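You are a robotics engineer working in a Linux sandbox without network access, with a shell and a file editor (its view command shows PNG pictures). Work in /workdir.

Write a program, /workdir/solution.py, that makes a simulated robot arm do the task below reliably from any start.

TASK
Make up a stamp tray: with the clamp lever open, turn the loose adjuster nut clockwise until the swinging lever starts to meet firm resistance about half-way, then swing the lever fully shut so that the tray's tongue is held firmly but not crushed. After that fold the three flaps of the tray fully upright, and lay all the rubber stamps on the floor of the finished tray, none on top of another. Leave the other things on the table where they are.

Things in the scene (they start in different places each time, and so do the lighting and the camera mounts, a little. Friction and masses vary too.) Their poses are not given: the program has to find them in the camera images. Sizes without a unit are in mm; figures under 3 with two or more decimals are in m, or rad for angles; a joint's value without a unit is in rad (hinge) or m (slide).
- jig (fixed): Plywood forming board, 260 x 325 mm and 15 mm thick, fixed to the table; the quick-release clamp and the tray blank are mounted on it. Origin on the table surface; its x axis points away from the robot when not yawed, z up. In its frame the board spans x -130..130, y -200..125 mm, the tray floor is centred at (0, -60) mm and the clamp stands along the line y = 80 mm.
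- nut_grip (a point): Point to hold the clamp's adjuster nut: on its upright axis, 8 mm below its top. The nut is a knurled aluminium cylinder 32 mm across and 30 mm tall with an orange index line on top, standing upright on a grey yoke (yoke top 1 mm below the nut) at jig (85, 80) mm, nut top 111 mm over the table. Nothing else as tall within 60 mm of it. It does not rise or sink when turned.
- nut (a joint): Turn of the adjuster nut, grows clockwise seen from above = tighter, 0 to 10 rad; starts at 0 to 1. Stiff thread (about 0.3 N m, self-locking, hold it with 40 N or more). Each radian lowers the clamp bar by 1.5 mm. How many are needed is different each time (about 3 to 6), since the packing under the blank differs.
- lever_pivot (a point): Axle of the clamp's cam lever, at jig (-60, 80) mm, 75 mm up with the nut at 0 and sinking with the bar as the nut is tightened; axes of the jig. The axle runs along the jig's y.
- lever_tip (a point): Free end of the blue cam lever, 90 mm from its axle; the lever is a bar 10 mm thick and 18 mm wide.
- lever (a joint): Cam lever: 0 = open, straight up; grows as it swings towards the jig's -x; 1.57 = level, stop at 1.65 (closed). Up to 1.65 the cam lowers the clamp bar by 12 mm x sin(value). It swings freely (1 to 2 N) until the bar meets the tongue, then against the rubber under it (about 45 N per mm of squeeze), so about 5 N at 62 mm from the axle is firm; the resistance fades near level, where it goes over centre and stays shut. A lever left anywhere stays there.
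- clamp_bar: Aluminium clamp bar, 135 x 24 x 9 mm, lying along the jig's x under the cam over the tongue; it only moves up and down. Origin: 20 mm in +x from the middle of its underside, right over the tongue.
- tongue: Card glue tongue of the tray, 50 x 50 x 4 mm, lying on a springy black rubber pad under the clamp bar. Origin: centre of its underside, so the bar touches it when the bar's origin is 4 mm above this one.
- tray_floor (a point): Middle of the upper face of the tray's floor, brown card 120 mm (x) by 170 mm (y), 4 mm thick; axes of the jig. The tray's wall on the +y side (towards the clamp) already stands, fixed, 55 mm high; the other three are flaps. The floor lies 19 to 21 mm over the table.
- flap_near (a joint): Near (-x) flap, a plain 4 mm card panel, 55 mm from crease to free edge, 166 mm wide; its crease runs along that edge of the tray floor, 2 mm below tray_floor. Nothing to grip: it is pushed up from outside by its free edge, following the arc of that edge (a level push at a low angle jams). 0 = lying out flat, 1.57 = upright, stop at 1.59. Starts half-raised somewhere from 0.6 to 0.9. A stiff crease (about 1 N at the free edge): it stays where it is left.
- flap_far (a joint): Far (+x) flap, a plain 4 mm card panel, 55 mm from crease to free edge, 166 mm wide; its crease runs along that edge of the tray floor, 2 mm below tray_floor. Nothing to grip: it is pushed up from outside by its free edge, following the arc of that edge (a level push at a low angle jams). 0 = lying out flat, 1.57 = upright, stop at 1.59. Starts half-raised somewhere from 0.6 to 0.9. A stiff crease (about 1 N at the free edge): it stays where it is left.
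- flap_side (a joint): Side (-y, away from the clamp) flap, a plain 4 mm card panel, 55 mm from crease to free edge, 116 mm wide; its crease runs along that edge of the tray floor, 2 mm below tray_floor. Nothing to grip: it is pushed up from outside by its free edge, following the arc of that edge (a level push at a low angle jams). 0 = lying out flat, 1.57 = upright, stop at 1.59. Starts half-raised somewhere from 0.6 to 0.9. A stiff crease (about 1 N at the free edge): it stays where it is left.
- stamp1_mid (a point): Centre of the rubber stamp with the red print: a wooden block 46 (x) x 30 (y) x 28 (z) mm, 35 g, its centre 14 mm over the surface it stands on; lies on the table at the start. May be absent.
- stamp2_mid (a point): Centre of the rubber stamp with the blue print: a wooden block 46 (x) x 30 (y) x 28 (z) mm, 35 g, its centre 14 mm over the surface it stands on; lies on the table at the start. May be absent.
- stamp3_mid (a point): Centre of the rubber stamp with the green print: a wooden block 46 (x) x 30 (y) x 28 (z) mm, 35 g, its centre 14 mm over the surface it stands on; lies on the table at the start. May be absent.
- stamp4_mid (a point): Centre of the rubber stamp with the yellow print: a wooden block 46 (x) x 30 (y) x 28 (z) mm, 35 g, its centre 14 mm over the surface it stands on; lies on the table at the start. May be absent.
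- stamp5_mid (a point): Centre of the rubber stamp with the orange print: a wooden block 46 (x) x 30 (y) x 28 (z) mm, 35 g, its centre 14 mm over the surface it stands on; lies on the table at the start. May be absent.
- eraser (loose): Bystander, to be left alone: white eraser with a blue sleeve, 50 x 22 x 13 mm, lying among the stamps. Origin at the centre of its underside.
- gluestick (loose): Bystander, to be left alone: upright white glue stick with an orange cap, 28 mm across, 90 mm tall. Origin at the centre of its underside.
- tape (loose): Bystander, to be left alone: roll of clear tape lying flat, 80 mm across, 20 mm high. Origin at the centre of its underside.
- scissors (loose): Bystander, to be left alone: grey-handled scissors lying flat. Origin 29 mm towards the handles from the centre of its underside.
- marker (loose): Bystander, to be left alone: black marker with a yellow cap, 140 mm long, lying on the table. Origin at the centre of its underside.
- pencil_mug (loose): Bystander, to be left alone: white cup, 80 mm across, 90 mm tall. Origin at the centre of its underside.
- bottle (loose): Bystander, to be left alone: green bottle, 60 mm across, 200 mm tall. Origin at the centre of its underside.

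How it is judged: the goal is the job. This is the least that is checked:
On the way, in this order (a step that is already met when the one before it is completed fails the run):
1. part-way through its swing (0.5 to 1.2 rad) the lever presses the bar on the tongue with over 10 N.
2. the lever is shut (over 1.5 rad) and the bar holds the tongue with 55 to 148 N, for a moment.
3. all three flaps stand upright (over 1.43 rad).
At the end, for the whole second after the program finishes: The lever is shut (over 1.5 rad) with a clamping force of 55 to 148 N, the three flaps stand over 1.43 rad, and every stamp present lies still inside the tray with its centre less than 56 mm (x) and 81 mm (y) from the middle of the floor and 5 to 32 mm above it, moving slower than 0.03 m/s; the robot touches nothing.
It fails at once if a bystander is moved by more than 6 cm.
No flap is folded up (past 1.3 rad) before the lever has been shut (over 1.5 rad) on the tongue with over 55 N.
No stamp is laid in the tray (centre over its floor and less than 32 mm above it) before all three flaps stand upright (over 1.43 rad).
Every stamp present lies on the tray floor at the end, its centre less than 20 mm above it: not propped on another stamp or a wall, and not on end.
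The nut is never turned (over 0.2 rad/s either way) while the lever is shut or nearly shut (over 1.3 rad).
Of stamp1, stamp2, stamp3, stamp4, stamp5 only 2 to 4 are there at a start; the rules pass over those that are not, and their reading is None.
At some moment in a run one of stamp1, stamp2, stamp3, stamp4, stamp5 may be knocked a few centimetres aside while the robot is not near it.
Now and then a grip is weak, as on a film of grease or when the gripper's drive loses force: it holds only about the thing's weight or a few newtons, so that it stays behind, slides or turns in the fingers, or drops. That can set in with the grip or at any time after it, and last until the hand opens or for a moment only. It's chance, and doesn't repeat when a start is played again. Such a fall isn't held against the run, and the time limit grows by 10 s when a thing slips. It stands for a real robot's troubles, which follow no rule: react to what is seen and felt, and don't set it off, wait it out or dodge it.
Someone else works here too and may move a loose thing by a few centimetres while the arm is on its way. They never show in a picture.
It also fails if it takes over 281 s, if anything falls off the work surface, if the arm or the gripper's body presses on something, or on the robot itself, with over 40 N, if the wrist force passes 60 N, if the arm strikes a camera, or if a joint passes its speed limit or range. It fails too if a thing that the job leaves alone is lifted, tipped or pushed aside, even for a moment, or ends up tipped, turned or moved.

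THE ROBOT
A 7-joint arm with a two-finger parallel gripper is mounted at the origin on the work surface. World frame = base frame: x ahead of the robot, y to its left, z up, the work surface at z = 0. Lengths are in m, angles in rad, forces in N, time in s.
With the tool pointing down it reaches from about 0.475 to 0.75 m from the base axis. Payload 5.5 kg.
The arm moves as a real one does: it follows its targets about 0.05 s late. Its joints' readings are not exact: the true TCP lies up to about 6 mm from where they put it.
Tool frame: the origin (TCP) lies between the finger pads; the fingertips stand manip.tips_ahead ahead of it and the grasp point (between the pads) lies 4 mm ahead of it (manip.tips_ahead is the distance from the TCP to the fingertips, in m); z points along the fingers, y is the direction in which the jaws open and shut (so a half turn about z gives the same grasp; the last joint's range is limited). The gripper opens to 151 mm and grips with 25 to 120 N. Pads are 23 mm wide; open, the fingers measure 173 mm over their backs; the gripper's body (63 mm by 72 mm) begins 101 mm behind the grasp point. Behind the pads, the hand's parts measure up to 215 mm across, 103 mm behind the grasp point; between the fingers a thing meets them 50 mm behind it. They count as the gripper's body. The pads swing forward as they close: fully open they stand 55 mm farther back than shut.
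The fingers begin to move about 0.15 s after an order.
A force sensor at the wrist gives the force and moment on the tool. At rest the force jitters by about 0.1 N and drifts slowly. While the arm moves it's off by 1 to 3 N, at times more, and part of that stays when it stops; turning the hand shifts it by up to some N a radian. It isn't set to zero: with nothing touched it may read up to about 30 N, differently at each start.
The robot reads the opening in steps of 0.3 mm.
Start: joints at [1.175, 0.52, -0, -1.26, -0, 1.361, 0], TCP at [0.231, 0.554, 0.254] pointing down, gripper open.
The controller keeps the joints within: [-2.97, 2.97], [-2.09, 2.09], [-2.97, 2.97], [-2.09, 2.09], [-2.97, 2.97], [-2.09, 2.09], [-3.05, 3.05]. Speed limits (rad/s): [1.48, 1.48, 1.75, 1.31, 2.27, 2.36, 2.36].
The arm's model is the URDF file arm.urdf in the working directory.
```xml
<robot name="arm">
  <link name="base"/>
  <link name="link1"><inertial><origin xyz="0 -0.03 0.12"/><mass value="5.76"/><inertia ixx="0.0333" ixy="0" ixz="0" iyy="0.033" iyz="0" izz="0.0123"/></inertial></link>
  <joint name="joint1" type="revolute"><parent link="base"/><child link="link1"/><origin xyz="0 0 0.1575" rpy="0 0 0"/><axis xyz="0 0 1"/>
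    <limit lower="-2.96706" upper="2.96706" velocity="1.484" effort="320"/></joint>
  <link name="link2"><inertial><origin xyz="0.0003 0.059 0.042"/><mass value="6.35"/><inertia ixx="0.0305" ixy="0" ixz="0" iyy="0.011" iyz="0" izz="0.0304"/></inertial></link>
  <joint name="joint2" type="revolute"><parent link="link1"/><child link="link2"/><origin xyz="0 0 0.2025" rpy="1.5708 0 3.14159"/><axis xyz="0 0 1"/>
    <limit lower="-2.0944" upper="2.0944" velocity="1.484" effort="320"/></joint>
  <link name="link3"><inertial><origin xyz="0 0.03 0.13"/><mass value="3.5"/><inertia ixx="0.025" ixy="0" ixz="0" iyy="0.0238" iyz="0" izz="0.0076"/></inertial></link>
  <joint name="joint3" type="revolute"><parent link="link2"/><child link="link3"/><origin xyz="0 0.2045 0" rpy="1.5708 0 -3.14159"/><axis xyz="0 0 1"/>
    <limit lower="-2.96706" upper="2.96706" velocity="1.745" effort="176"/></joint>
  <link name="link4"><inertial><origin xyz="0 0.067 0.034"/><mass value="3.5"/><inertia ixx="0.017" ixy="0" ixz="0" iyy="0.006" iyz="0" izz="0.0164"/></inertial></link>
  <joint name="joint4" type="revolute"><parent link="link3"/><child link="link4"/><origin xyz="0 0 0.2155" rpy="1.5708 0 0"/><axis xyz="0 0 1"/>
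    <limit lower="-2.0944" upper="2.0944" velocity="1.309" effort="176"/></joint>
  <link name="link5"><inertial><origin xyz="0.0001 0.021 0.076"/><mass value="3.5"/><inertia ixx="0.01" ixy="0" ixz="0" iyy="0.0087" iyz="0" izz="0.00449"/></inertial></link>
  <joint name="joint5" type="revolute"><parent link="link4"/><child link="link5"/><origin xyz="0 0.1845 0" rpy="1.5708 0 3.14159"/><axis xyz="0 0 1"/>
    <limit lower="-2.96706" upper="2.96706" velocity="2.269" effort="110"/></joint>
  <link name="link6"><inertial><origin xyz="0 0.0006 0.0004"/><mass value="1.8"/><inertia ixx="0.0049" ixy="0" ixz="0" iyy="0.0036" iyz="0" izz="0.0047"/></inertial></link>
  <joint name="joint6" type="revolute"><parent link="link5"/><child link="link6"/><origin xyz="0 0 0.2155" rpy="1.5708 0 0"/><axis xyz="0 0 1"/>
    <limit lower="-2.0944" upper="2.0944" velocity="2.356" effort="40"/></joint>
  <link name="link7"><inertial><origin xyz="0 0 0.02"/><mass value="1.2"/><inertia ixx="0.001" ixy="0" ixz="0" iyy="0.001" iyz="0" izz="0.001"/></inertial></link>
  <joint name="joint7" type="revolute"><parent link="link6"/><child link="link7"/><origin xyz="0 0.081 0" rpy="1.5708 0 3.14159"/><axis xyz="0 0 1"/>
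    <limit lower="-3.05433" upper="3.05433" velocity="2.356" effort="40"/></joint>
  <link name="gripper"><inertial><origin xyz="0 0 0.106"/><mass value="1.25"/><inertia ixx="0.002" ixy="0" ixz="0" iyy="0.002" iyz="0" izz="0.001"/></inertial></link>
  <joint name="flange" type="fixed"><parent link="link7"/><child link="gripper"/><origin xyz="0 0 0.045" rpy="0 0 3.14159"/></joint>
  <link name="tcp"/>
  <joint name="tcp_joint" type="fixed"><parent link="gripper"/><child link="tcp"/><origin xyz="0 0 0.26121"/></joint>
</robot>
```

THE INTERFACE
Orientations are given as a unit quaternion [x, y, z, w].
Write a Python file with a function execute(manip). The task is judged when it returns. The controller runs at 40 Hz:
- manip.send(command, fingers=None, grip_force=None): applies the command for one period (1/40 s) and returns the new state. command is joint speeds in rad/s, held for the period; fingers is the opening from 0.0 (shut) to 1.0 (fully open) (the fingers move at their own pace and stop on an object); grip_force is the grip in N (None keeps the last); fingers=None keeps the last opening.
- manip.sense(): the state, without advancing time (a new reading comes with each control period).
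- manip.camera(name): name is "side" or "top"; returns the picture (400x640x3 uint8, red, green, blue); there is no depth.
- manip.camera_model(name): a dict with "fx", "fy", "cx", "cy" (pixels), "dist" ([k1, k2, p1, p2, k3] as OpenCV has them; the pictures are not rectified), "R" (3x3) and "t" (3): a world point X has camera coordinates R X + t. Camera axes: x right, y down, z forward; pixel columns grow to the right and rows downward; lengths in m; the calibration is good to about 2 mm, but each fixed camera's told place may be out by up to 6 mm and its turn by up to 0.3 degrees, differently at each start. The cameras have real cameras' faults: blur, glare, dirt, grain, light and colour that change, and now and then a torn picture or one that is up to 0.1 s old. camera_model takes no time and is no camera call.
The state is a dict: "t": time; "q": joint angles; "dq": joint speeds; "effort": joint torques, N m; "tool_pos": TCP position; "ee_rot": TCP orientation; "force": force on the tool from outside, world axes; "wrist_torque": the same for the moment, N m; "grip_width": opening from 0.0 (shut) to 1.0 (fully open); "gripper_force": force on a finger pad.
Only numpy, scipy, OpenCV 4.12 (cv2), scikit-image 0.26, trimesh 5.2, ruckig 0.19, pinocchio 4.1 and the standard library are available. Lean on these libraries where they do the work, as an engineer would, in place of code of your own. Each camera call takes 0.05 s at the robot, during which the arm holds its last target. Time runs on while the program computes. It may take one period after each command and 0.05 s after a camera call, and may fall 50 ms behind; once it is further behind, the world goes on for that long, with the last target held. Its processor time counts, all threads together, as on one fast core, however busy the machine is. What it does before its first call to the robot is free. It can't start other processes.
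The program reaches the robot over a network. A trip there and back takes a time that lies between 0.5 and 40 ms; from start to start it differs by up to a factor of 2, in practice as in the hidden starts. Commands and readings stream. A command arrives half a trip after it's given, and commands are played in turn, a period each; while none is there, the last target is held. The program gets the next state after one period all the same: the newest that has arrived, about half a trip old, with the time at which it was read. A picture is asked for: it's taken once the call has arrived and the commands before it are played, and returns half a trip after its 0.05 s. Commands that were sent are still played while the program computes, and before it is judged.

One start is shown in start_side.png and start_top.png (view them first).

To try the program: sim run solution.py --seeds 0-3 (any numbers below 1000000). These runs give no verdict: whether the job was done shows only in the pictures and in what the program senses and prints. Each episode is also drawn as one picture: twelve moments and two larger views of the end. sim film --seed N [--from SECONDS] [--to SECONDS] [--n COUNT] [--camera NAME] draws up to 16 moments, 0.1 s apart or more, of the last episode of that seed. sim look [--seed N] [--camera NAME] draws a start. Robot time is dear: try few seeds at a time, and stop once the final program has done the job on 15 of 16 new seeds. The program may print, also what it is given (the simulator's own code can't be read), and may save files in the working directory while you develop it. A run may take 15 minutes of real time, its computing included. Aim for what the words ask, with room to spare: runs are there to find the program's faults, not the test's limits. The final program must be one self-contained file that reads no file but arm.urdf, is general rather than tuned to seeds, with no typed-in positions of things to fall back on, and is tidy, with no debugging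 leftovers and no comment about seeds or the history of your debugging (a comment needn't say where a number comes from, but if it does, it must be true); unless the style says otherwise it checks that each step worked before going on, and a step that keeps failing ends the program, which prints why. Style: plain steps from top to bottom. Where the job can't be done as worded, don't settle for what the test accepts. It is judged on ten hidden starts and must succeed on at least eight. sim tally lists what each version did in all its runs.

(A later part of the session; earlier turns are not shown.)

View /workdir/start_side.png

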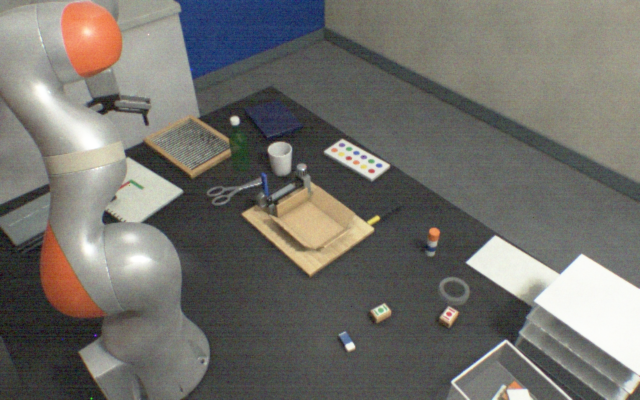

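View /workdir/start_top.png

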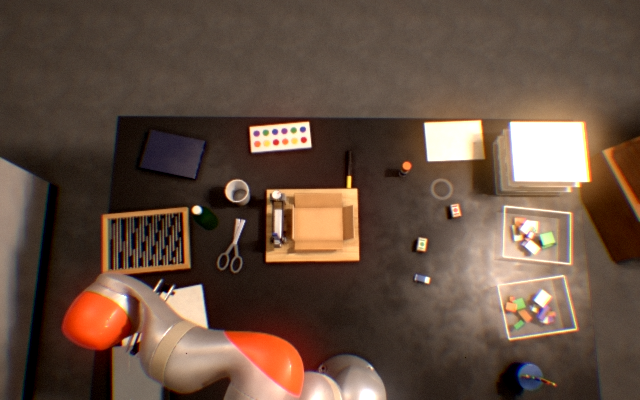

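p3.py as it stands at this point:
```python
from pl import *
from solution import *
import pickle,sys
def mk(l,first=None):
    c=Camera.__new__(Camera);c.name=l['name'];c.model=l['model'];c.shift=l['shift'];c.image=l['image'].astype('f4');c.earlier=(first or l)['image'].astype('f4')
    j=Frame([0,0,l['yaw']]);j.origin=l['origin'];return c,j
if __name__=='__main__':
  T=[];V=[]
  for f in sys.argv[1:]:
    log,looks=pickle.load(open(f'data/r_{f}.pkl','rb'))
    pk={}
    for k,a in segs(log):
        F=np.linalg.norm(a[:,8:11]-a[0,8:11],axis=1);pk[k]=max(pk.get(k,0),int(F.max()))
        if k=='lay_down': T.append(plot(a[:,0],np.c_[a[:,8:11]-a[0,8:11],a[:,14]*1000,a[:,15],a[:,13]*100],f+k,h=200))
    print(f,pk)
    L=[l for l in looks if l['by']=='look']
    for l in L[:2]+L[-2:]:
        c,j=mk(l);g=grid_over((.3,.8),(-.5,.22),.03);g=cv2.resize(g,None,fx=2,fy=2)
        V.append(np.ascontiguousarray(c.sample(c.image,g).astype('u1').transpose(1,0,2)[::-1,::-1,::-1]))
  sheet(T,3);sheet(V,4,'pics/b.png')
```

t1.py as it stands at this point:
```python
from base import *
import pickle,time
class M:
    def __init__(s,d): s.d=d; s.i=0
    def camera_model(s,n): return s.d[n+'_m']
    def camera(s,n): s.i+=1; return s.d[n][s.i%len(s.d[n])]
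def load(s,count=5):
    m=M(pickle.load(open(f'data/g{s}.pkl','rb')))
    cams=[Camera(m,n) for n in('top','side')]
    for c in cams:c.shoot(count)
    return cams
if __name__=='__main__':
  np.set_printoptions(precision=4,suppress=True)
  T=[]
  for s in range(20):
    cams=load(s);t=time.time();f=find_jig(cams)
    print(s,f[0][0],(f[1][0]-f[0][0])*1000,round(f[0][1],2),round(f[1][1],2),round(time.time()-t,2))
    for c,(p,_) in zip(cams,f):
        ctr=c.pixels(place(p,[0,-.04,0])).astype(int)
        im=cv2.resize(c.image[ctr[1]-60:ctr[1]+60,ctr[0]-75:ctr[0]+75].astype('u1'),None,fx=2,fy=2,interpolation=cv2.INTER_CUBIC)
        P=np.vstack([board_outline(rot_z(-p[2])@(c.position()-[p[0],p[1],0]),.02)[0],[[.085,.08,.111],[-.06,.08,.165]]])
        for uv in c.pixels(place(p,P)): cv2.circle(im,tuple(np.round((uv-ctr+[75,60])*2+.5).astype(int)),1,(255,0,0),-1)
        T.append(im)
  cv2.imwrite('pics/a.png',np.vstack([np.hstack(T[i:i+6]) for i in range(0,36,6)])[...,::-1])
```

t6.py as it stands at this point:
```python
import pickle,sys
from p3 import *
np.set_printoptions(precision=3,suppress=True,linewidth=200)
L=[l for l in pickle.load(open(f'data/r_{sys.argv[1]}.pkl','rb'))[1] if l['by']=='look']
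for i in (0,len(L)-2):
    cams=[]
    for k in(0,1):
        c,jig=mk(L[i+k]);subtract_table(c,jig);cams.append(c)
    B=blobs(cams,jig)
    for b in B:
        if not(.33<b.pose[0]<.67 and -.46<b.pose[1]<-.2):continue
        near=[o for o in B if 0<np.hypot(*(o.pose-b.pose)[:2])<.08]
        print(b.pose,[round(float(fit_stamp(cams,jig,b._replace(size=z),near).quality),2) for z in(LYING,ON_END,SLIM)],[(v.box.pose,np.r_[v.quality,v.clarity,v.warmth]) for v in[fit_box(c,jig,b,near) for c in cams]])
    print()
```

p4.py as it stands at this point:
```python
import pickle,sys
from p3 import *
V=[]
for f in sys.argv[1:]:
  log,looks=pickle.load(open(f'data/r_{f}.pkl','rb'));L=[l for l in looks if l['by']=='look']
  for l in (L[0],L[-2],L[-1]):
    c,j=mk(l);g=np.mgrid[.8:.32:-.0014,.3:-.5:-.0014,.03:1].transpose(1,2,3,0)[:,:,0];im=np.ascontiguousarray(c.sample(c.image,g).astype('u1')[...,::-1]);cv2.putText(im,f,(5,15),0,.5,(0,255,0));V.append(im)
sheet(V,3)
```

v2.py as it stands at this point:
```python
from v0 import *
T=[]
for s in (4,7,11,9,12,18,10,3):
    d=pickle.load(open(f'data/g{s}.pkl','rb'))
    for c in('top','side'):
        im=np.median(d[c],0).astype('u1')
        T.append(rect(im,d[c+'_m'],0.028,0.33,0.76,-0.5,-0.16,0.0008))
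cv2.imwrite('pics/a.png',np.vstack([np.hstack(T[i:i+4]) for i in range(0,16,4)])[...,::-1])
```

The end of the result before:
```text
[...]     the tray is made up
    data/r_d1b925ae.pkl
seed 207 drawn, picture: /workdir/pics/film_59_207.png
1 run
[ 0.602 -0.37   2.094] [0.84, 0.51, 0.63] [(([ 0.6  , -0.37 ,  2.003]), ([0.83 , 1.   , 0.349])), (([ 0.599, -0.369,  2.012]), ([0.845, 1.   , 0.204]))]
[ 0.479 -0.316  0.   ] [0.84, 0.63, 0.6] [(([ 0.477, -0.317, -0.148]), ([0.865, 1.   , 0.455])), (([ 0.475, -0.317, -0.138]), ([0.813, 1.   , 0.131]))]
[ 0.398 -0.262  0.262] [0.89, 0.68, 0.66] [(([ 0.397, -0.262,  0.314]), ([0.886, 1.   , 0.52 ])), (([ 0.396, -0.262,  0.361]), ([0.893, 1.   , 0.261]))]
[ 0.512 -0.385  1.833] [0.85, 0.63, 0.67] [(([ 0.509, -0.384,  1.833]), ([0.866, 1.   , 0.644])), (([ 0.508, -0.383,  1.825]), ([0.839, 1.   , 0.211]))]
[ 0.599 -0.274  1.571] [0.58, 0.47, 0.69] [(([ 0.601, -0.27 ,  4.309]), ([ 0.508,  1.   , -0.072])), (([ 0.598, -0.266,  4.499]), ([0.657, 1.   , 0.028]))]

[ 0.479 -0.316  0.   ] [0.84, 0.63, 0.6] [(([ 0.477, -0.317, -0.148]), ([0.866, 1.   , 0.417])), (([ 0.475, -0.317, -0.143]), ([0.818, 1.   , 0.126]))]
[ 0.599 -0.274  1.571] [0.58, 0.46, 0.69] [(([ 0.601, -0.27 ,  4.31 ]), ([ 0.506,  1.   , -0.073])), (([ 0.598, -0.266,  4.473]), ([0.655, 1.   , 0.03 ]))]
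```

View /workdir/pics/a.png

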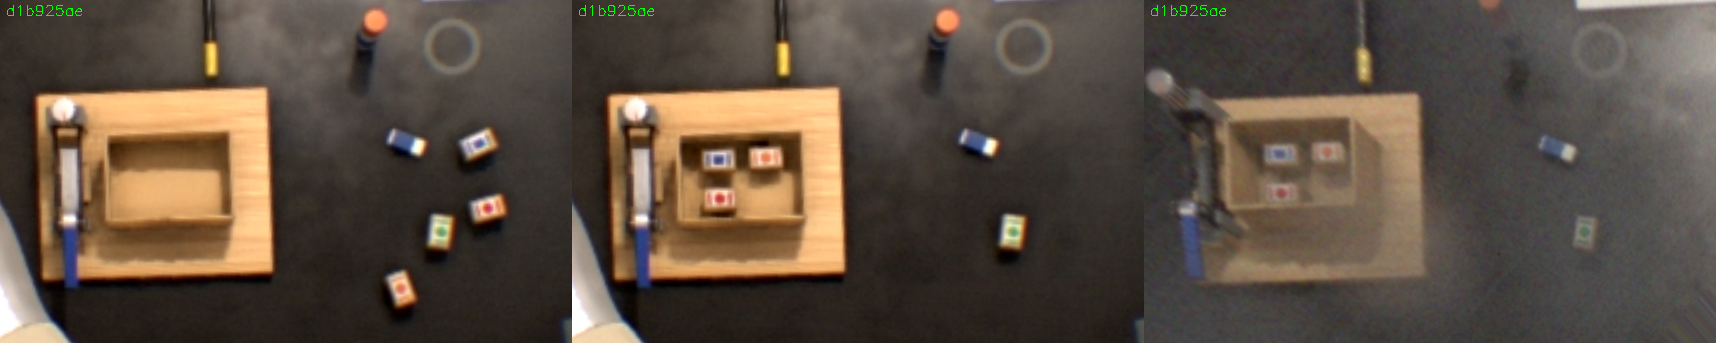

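```bash
cd /workdir; cat > t7.py <<'E'
import pickle,sys,glob
from p3 import *
from t1 import M
from multiprocessing import Pool
def one(cams,jig,tag):
    B=blobs(cams,jig);R=[]
    for b in B:
        near=[o for o in B if 0<np.hypot(*(o.pose-b.pose)[:2])<.08]
        s=fit_stamp(cams,jig,b,near)
        if s.quality<.5:continue
        riv=max(fit_stamp(cams,jig,b._replace(size=z),near).quality for z in(ON_END,SLIM))
        R.append((tag,*s.box.pose[:2],s.quality,riv,s.side_view.warmth,s.side_view.clarity,looks_wooden(s)))
    return R
def job(f):
    if '/g' in f:
        m=M(pickle.load(open(f,'rb')));cams=[Camera(m,n) for n in('top','side')]
        v=see_jig(cams);jig=Frame(np.mean(v,0))
        for c,p in zip(cams,v): c.shift=jig.world(TRAY)-Frame(p).world(TRAY); subtract_table(c,jig)
        return one(cams,jig,f[5:-4])
    L=[l for l in pickle.load(open(f,'rb'))[1] if l['by']=='look'];R=[]
    for i in range(0,min(len(L),10),2):
        cams=[]
        for k in(0,1):
            c,jig=mk(L[i+k]);subtract_table(c,jig);cams.append(c)
        R+=one(cams,jig,f[7:-4]+':%d'%(i//2))
    return R
if __name__=='__main__':
    R=sum(Pool(4).map(job,glob.glob('data/g*.pkl')+glob.glob('data/r_*.pkl')),[])
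    W=[r for r in R if r[3]>r[4]]
    print(len(R),len(W),'accepted',sum(r[-1] for r in W))
    fmt=lambda r:'%s (%.2f,%.2f) q%.2f riv%.2f w%.2f c%.2f %s'%r
    print('weakest accepted');[print(fmt(r)) for r in sorted([r for r in W if r[-1]],key=lambda r:r[3])[:8]]
    print('least warm accepted');[print(fmt(r)) for r in sorted([r for r in W if r[-1]],key=lambda r:r[5])[:5]]
    print('best rejected by colour');[print(fmt(r)) for r in sorted([r for r in W if not r[-1]],key=lambda r:-r[3])[:16]]
    print('best beaten by rival');[print(fmt(r)) for r in sorted([r for r in R if r[3]<=r[4] and r[1]<.69],key=lambda r:-r[3])[:8]]
E
OMP_NUM_THREADS=1 python t7.py
```

```text
742 367 accepted 237
weakest accepted
8c798ea8:1 (0.50,-0.27) q0.69 riv0.49 w0.22 c1.00 True
7bab617c:3 (0.50,-0.27) q0.72 riv0.54 w0.22 c0.73 True
569f4dfc:1 (0.50,-0.27) q0.72 riv0.55 w0.21 c0.72 True
7bab617c:1 (0.50,-0.27) q0.73 riv0.54 w0.24 c0.71 True
7bab617c:0 (0.50,-0.27) q0.73 riv0.54 w0.24 c0.73 True
8c798ea8:2 (0.50,-0.27) q0.73 riv0.54 w0.23 c0.71 True
7bab617c:2 (0.50,-0.27) q0.73 riv0.54 w0.23 c0.73 True
7bab617c:4 (0.50,-0.27) q0.73 riv0.55 w0.22 c0.71 True
least warm accepted
d1b925ae:0 (0.60,-0.37) q0.84 riv0.63 w0.20 c1.00 True
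d1b925ae:0 (0.51,-0.38) q0.85 riv0.67 w0.21 c1.00 True
569f4dfc:1 (0.50,-0.27) q0.72 riv0.55 w0.21 c0.72 True
8c798ea8:1 (0.50,-0.27) q0.69 riv0.49 w0.22 c1.00 True
7bab617c:3 (0.50,-0.27) q0.72 riv0.54 w0.22 c0.73 True
best rejected by colour
d1b925ae:1 (0.48,-0.32) q0.84 riv0.63 w0.12 c1.00 False
d1b925ae:3 (0.48,-0.32) q0.84 riv0.63 w0.13 c1.00 False
d1b925ae:0 (0.48,-0.32) q0.84 riv0.63 w0.13 c1.00 False
d1b925ae:2 (0.48,-0.32) q0.84 riv0.63 w0.13 c1.00 False
g9 (0.30,-0.51) q0.77 riv0.47 w0.00 c0.00 False
7bab617c:4 (0.62,-0.27) q0.74 riv0.56 w0.08 c0.82 False
7bab617c:0 (0.62,-0.27) q0.74 riv0.56 w0.07 c0.84 False
569f4dfc:1 (0.62,-0.27) q0.74 riv0.56 w0.07 c0.82 False
8c798ea8:0 (0.62,-0.27) q0.74 riv0.55 w0.08 c0.83 False
8c798ea8:4 (0.62,-0.27) q0.74 riv0.56 w0.07 c0.80 False
7bab617c:3 (0.62,-0.27) q0.74 riv0.56 w0.07 c0.84 False
7bab617c:1 (0.62,-0.27) q0.74 riv0.56 w0.08 c0.81 False
569f4dfc:0 (0.62,-0.27) q0.74 riv0.59 w0.09 c0.72 False
8c798ea8:2 (0.62,-0.27) q0.74 riv0.55 w0.07 c0.82 False
8c798ea8:3 (0.62,-0.27) q0.74 riv0.55 w0.08 c0.84 False
7bab617c:2 (0.62,-0.27) q0.73 riv0.55 w0.08 c0.84 False
best beaten by rival
g11 (0.60,-0.39) q0.78 riv0.83 w0.28 c1.00 True
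79610558:1 (0.44,-0.15) q0.74 riv0.91 w0.38 c1.00 True
79610558:2 (0.48,-0.14) q0.72 riv0.89 w0.35 c1.00 True
63307ce8:4 (0.66,-0.34) q0.69 riv0.83 w0.01 c1.00 False
9ae38557:0 (0.67,-0.34) q0.68 riv0.84 w0.03 c1.00 False
63307ce8:0 (0.66,-0.34) q0.68 riv0.82 w0.02 c1.00 False
9ae38557:1 (0.67,-0.34) q0.68 riv0.84 w0.03 c1.00 False
9ae38557:3 (0.67,-0.34) q0.68 riv0.84 w0.03 c1.00 False
```

```bash
cd /workdir; python - <<'E'
import pickle
from p3 import *
from t1 import M
V=[]
g=np.mgrid[.76:.26:-.001,-.15:-.58:-.001,.028:1].transpose(1,2,3,0)[:,:,0]
for f in('7bab617c','d1b925ae'):
  for l in [l for l in pickle.load(open(f'data/r_{f}.pkl','rb'))[1] if l['by']=='look'][:2]:
    c,j=mk(l);V.append(c.sample(c.image,g).astype('u1')[...,::-1])
for s in(9,11):
  m=M(pickle.load(open(f'data/g{s}.pkl','rb')))
  for n in('top','side'): c=Camera(m,n);c.shoot();V.append(c.sample(c.image,g).astype('u1')[...,::-1])
sheet(V,4)
E
python t6.py 7bab617c | sed 's/array//g' | head -8
```

View /workdir/pics/a.png

```text
[ 0.398 -0.25   0.785] [0.89, 0.72, 0.68] [(([ 0.396, -0.25 ,  0.86 ]), ([0.914, 1.   , 0.531])), (([ 0.396, -0.25 ,  0.875]), ([0.865, 1.   , 0.292]))]
[ 0.446 -0.406  1.047] [0.86, 0.7, 0.69] [(([ 0.444, -0.406,  1.082]), ([0.863, 1.   , 0.594])), (([ 0.445, -0.406,  1.03 ]), ([0.86 , 1.   , 0.359]))]
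[ 0.617 -0.268  0.   ] [0.74, 0.56, 0.5] [(([ 0.615, -0.267, -0.189]), ([0.897, 1.   , 0.303])), (([ 0.614, -0.268, -0.165]), ([0.558, 0.843, 0.075]))]
[ 0.494 -0.388  0.   ] [0.56, 0.49, 0.78] [(([ 0.496, -0.383,  0.224]), ([ 0.65 ,  1.   , -0.209])), (([ 0.487, -0.392,  0.165]), ([0.7  , 1.   , 0.053]))]
[ 0.497 -0.268  1.309] [0.73, 0.54, 0.52] [(([ 0.498, -0.266,  1.37 ]), ([0.881, 1.   , 0.39 ])), (([ 0.496, -0.267,  1.277]), ([0.513, 0.733, 0.239]))]

[ 0.446 -0.406  1.047] [0.86, 0.71, 0.69] [(([ 0.444, -0.406,  1.082]), ([0.863, 1.   , 0.618])), (([ 0.445, -0.406,  1.03 ]), ([0.85 , 1.   , 0.334]))]
[ 0.617 -0.268  0.   ] [0.71, 0.54, 0.5] [(([ 0.615, -0.267, -0.188]), ([0.898, 1.   , 0.302])), (([ 0.614, -0.268, -0.135]), ([0.518, 1.   , 0.064]))]
```

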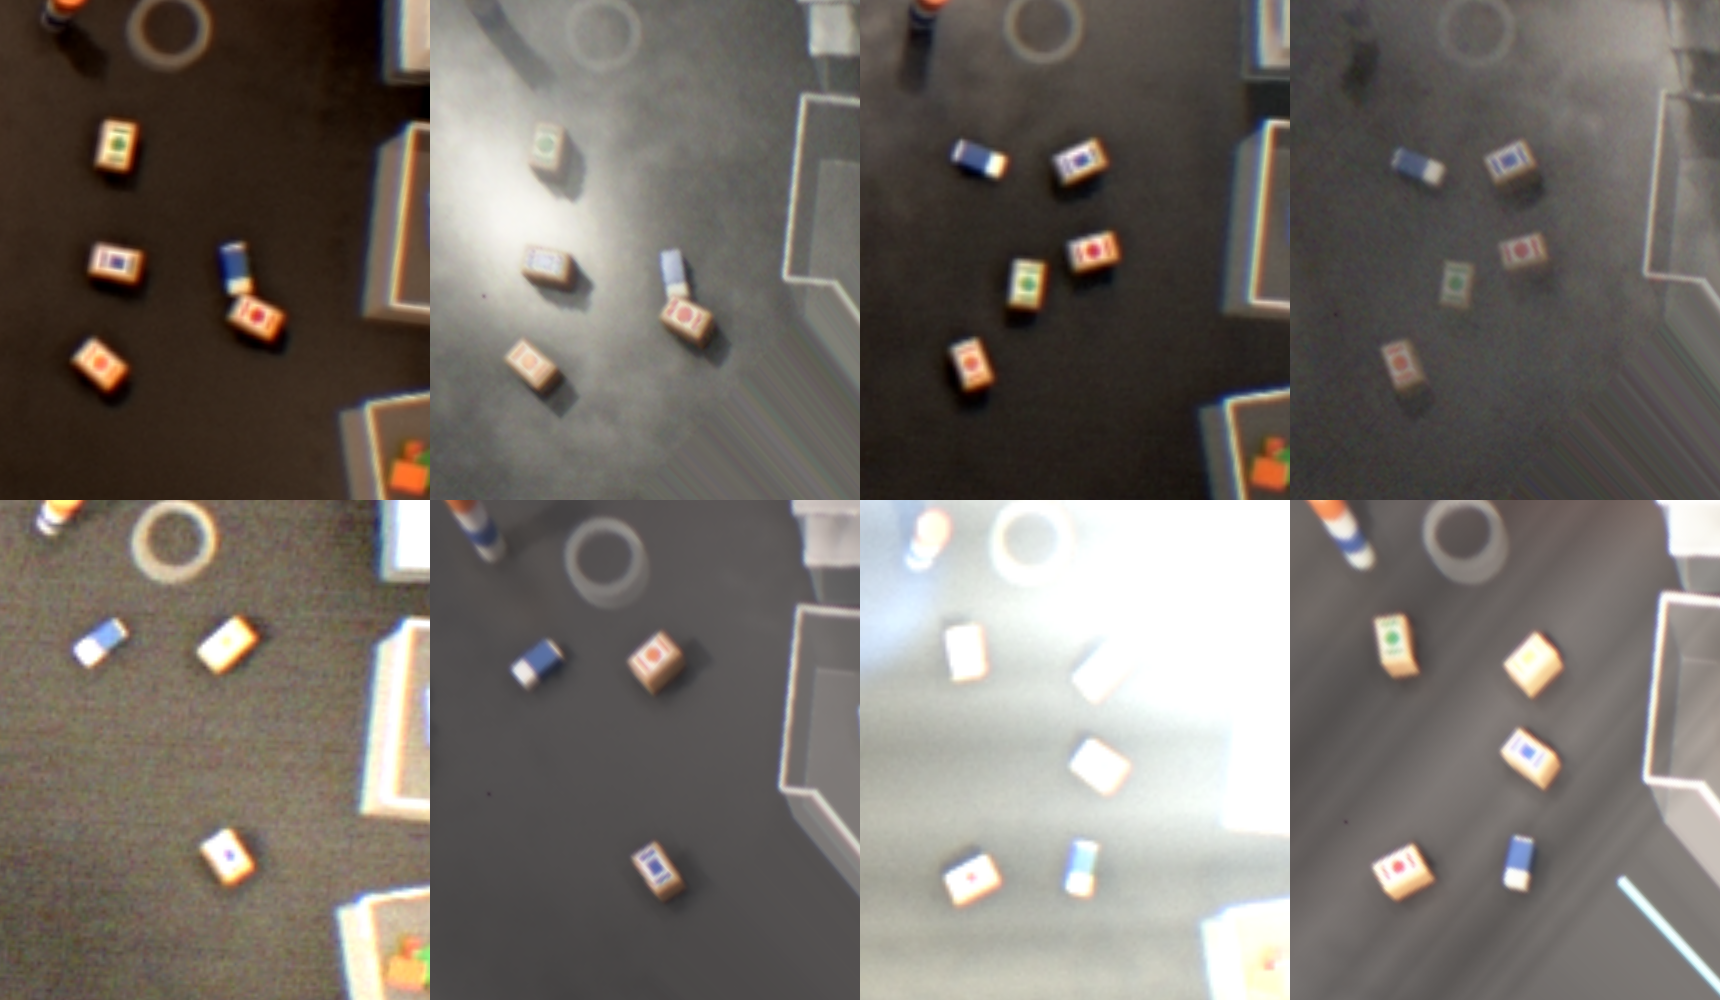

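```bash
cd /workdir; python - <<'E'
s=open('t7.py').read()
s=s.replace("if s.quality<.5:continue","if s.quality<.35:continue\n        t=fit_box(cams[0],jig,b,near);v=s.side_view;d=v.box.pose-t.box.pose")
s=s.replace("s.side_view.clarity,looks_wooden(s)))","v.clarity,t.quality,v.quality,t.warmth,t.clarity,1e3*np.hypot(*d[:2]),abs(half_turn(d[2])),1e3*np.hypot(*(s.box.pose-b.pose)[:2]),looks_wooden(s)))")
s=s[:s.index("    W=[r")]+"    pickle.dump(R,open('data/feat.pk','wb'))\n"
open('t7.py','w').write(s)
E
OMP_NUM_THREADS=1 python t7.py; cat > t8.py <<'E'
import pickle,numpy as np
R=pickle.load(open('data/feat.pk','rb'))
fmt=lambda r:'%-11s (%.2f,%.2f) q%.2f riv%.2f | side w%.2f c%.2f | qt%.2f qs%.2f | top w%.2f c%.2f | d%.0f a%.2f mv%.0f %s'%r
def uniq(L,n):
    seen=set()
    for r in L:
        k=(r[0].split(':')[0],round(r[1]*30),round(r[2]*30))
        if k not in seen and len(seen)<n: seen.add(k);print(fmt(r))
W=[r for r in R if r[3]>r[4]];A=np.array([r[3:-1] for r in W if r[-1]])
np.set_printoptions(precision=2,suppress=True);print('accepted: q riv ws cs qt qs wt ct d a mv');print(np.percentile(A,[0,2,50,98,100],axis=0));print('margin',np.percentile(A[:,0]-A[:,1],[0,2,50]))
print('LYING wins, rejected');uniq(sorted([r for r in W if not r[-1]],key=lambda r:-r[3]),30)
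print('rival wins, in stamp area');uniq(sorted([r for r in R if r[3]<=r[4] and .33<r[1]<.655 and -.45<r[2]<-.2],key=lambda r:-r[3]+r[4]),12)
E
python t8.py
```

```text
accepted: q riv ws cs qt qs wt ct d a mv
[[ 0.69  0.49  0.2   0.45  0.47  0.5  -0.12  0.08  0.08  0.    0.18]
 [ 0.73  0.54  0.22  0.72  0.63  0.51 -0.02  0.75  0.59  0.    0.4 ]
 [ 0.88  0.7   0.42  1.    0.87  0.91  0.39  1.    2.1   0.02  2.09]
 [ 0.93  0.78  0.54  1.    0.93  0.94  0.66  1.    4.98  0.11  4.68]
 [ 0.94  0.83  0.6   1.    0.94  0.95  0.96  1.    8.55  0.23  5.98]]
margin [0.02 0.1  0.18]
LYING wins, rejected
d1b925ae:1  (0.48,-0.32) q0.84 riv0.63 | side w0.12 c1.00 | qt0.87 qs0.82 | top w0.45 c1.00 | d1 a0.02 mv3 False
g9          (0.30,-0.51) q0.77 riv0.47 | side w0.00 c0.00 | qt0.77 qs0.00 | top w-0.19 c1.00 | d14 a1.44 mv14 False
7bab617c:4  (0.62,-0.27) q0.74 riv0.56 | side w0.08 c0.82 | qt0.90 qs0.55 | top w0.34 c1.00 | d1 a0.03 mv2 False
569f4dfc:1  (0.62,-0.27) q0.74 riv0.56 | side w0.07 c0.82 | qt0.90 qs0.55 | top w0.31 c1.00 | d1 a0.04 mv2 False
8c798ea8:0  (0.62,-0.27) q0.74 riv0.55 | side w0.08 c0.83 | qt0.90 qs0.55 | top w0.32 c1.00 | d1 a0.04 mv2 False
g9          (0.47,-0.53) q0.67 riv0.61 | side w0.00 c0.00 | qt0.67 qs0.00 | top w-0.06 c1.00 | d9 a0.01 mv9 False
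8c798ea8:1  (0.47,-0.54) q0.67 riv0.48 | side w0.00 c0.00 | qt0.67 qs0.00 | top w0.04 c1.00 | d16 a0.01 mv16 False
7bab617c:1  (0.47,-0.54) q0.67 riv0.49 | side w0.00 c0.00 | qt0.67 qs0.00 | top w0.03 c1.00 | d16 a0.01 mv16 False
569f4dfc:0  (0.47,-0.54) q0.66 riv0.49 | side w0.00 c0.00 | qt0.66 qs0.00 | top w0.03 c1.00 | d17 a0.02 mv17 False
9728d412:0  (0.47,-0.53) q0.66 riv0.64 | side w0.00 c0.00 | qt0.66 qs0.00 | top w0.03 c1.00 | d12 a0.01 mv12 False
63307ce8:2  (0.77,-0.15) q0.63 riv0.54 | side w0.84 c1.00 | qt0.36 qs0.91 | top w0.32 c1.00 | d5 a0.04 mv10 False
2f064993:4  (0.73,-0.21) q0.62 riv0.57 | side w0.03 c1.00 | qt0.57 qs0.68 | top w0.62 c1.00 | d6 a0.81 mv10 False
8e1e653a:4  (0.30,-0.51) q0.61 riv0.39 | side w0.00 c0.00 | qt0.61 qs0.00 | top w-0.17 c1.00 | d11 a1.36 mv11 False
79610558:1  (0.30,-0.51) q0.61 riv0.38 | side w0.00 c0.00 | qt0.61 qs0.00 | top w-0.18 c1.00 | d11 a1.36 mv11 False
584e423e:2  (0.75,-0.21) q0.61 riv0.52 | side w0.02 c1.00 | qt0.54 qs0.69 | top w0.63 c1.00 | d7 a0.89 mv9 False
2f064993:1  (0.79,-0.19) q0.60 riv0.54 | side w0.96 c1.00 | qt0.67 qs0.87 | top w0.75 c1.00 | d15 a0.23 mv8 False
g9          (0.25,-0.51) q0.60 riv0.43 | side w0.00 c0.00 | qt0.60 qs0.00 | top w-0.16 c1.00 | d12 a1.38 mv12 False
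8ca7e4f4:2  (0.47,-0.53) q0.59 riv0.50 | side w0.00 c0.00 | qt0.59 qs0.00 | top w0.06 c1.00 | d17 a0.00 mv17 False
63307ce8:4  (0.46,-0.54) q0.58 riv0.55 | side w0.00 c0.00 | qt0.58 qs0.00 | top w0.03 c1.00 | d18 a1.54 mv18 False
74bd572e:0  (0.47,-0.53) q0.57 riv0.51 | side w0.00 c0.00 | qt0.57 qs0.00 | top w0.06 c1.00 | d17 a0.00 mv17 False
7bab617c:0  (0.34,-0.52) q0.57 riv0.52 | side w0.00 c0.00 | qt0.57 qs0.00 | top w0.07 c1.00 | d13 a0.03 mv13 False
8e1e653a:3  (0.25,-0.52) q0.56 riv0.49 | side w0.00 c0.00 | qt0.56 qs0.00 | top w-0.25 c1.00 | d10 a1.43 mv10 False
8e1e653a:1  (0.25,-0.52) q0.56 riv0.49 | side w0.00 c0.00 | qt0.56 qs0.00 | top w-0.24 c1.00 | d10 a1.42 mv10 False
79610558:3  (0.25,-0.52) q0.56 riv0.49 | side w0.00 c0.00 | qt0.56 qs0.00 | top w-0.24 c1.00 | d9 a1.43 mv9 False
g10         (0.79,-0.15) q0.56 riv0.46 | side w0.79 c1.00 | qt0.30 qs0.82 | top w0.02 c1.00 | d2 a0.51 mv7 False
8e1e653a:4  (0.34,-0.52) q0.56 riv0.51 | side w0.00 c0.00 | qt0.56 qs0.00 | top w0.12 c1.00 | d6 a1.02 mv6 False
569f4dfc:0  (0.70,0.03) q0.56 riv0.48 | side w0.01 c1.00 | qt0.64 qs0.48 | top w-0.01 c1.00 | d4 a1.57 mv3 False
7bab617c:4  (0.70,0.03) q0.55 riv0.46 | side w0.00 c1.00 | qt0.63 qs0.48 | top w-0.01 c1.00 | d4 a1.54 mv3 False
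79610558:1  (0.34,-0.52) q0.55 riv0.51 | side w0.00 c0.00 | qt0.55 qs0.00 | top w0.12 c1.00 | d6 a1.03 mv6 False
g18         (0.46,-0.52) q0.55 riv0.46 | side w0.03 c1.00 | qt0.70 qs0.40 | top w-0.04 c1.00 | d1 a0.46 mv2 False
rival wins, in stamp area
g11         (0.60,-0.26) q0.55 riv0.55 | side w0.41 c1.00 | qt0.31 qs0.87 | top w0.05 c0.58 | d17 a0.12 mv21 False
g2          (0.63,-0.27) q0.68 riv0.68 | side w0.01 c1.00 | qt0.62 qs0.74 | top w-0.37 c1.00 | d4 a0.09 mv7 False
8e1e653a:4  (0.50,-0.27) q0.67 riv0.69 | side w0.04 c1.00 | qt0.57 qs0.77 | top w-0.10 c1.00 | d4 a0.28 mv8 False
79610558:1  (0.50,-0.27) q0.67 riv0.69 | side w0.03 c1.00 | qt0.57 qs0.76 | top w-0.09 c1.00 | d4 a0.27 mv8 False
5e5d5dd0:0  (0.50,-0.27) q0.67 riv0.69 | side w0.03 c1.00 | qt0.57 qs0.76 | top w-0.09 c1.00 | d4 a0.28 mv8 False
584e423e:2  (0.39,-0.27) q0.66 riv0.70 | side w-0.00 c1.00 | qt0.58 qs0.75 | top w-0.06 c1.00 | d2 a0.11 mv9 False
g17         (0.49,-0.27) q0.66 riv0.70 | side w0.04 c1.00 | qt0.59 qs0.73 | top w-0.09 c1.00 | d4 a0.26 mv7 False
9728d412:0  (0.50,-0.25) q0.58 riv0.63 | side w0.01 c1.00 | qt0.60 qs0.59 | top w-0.11 c1.00 | d8 a0.08 mv2 False
9ae38557:1  (0.60,-0.27) q0.66 riv0.71 | side w0.01 c1.00 | qt0.62 qs0.71 | top w-0.12 c1.00 | d6 a0.12 mv6 False
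g11         (0.60,-0.39) q0.78 riv0.83 | side w0.28 c1.00 | qt0.46 qs0.78 | top w0.01 c0.02 | d10 a1.00 mv16 True
g9          (0.61,-0.25) q0.60 riv0.67 | side w-0.01 c1.00 | qt0.74 qs0.60 | top w-0.20 c1.00 | d11 a0.09 mv4 False
30d3f1b3:0  (0.41,-0.38) q0.67 riv0.74 | side w-0.02 c1.00 | qt0.64 qs0.74 | top w0.01 c0.80 | d8 a0.07 mv6 False
```

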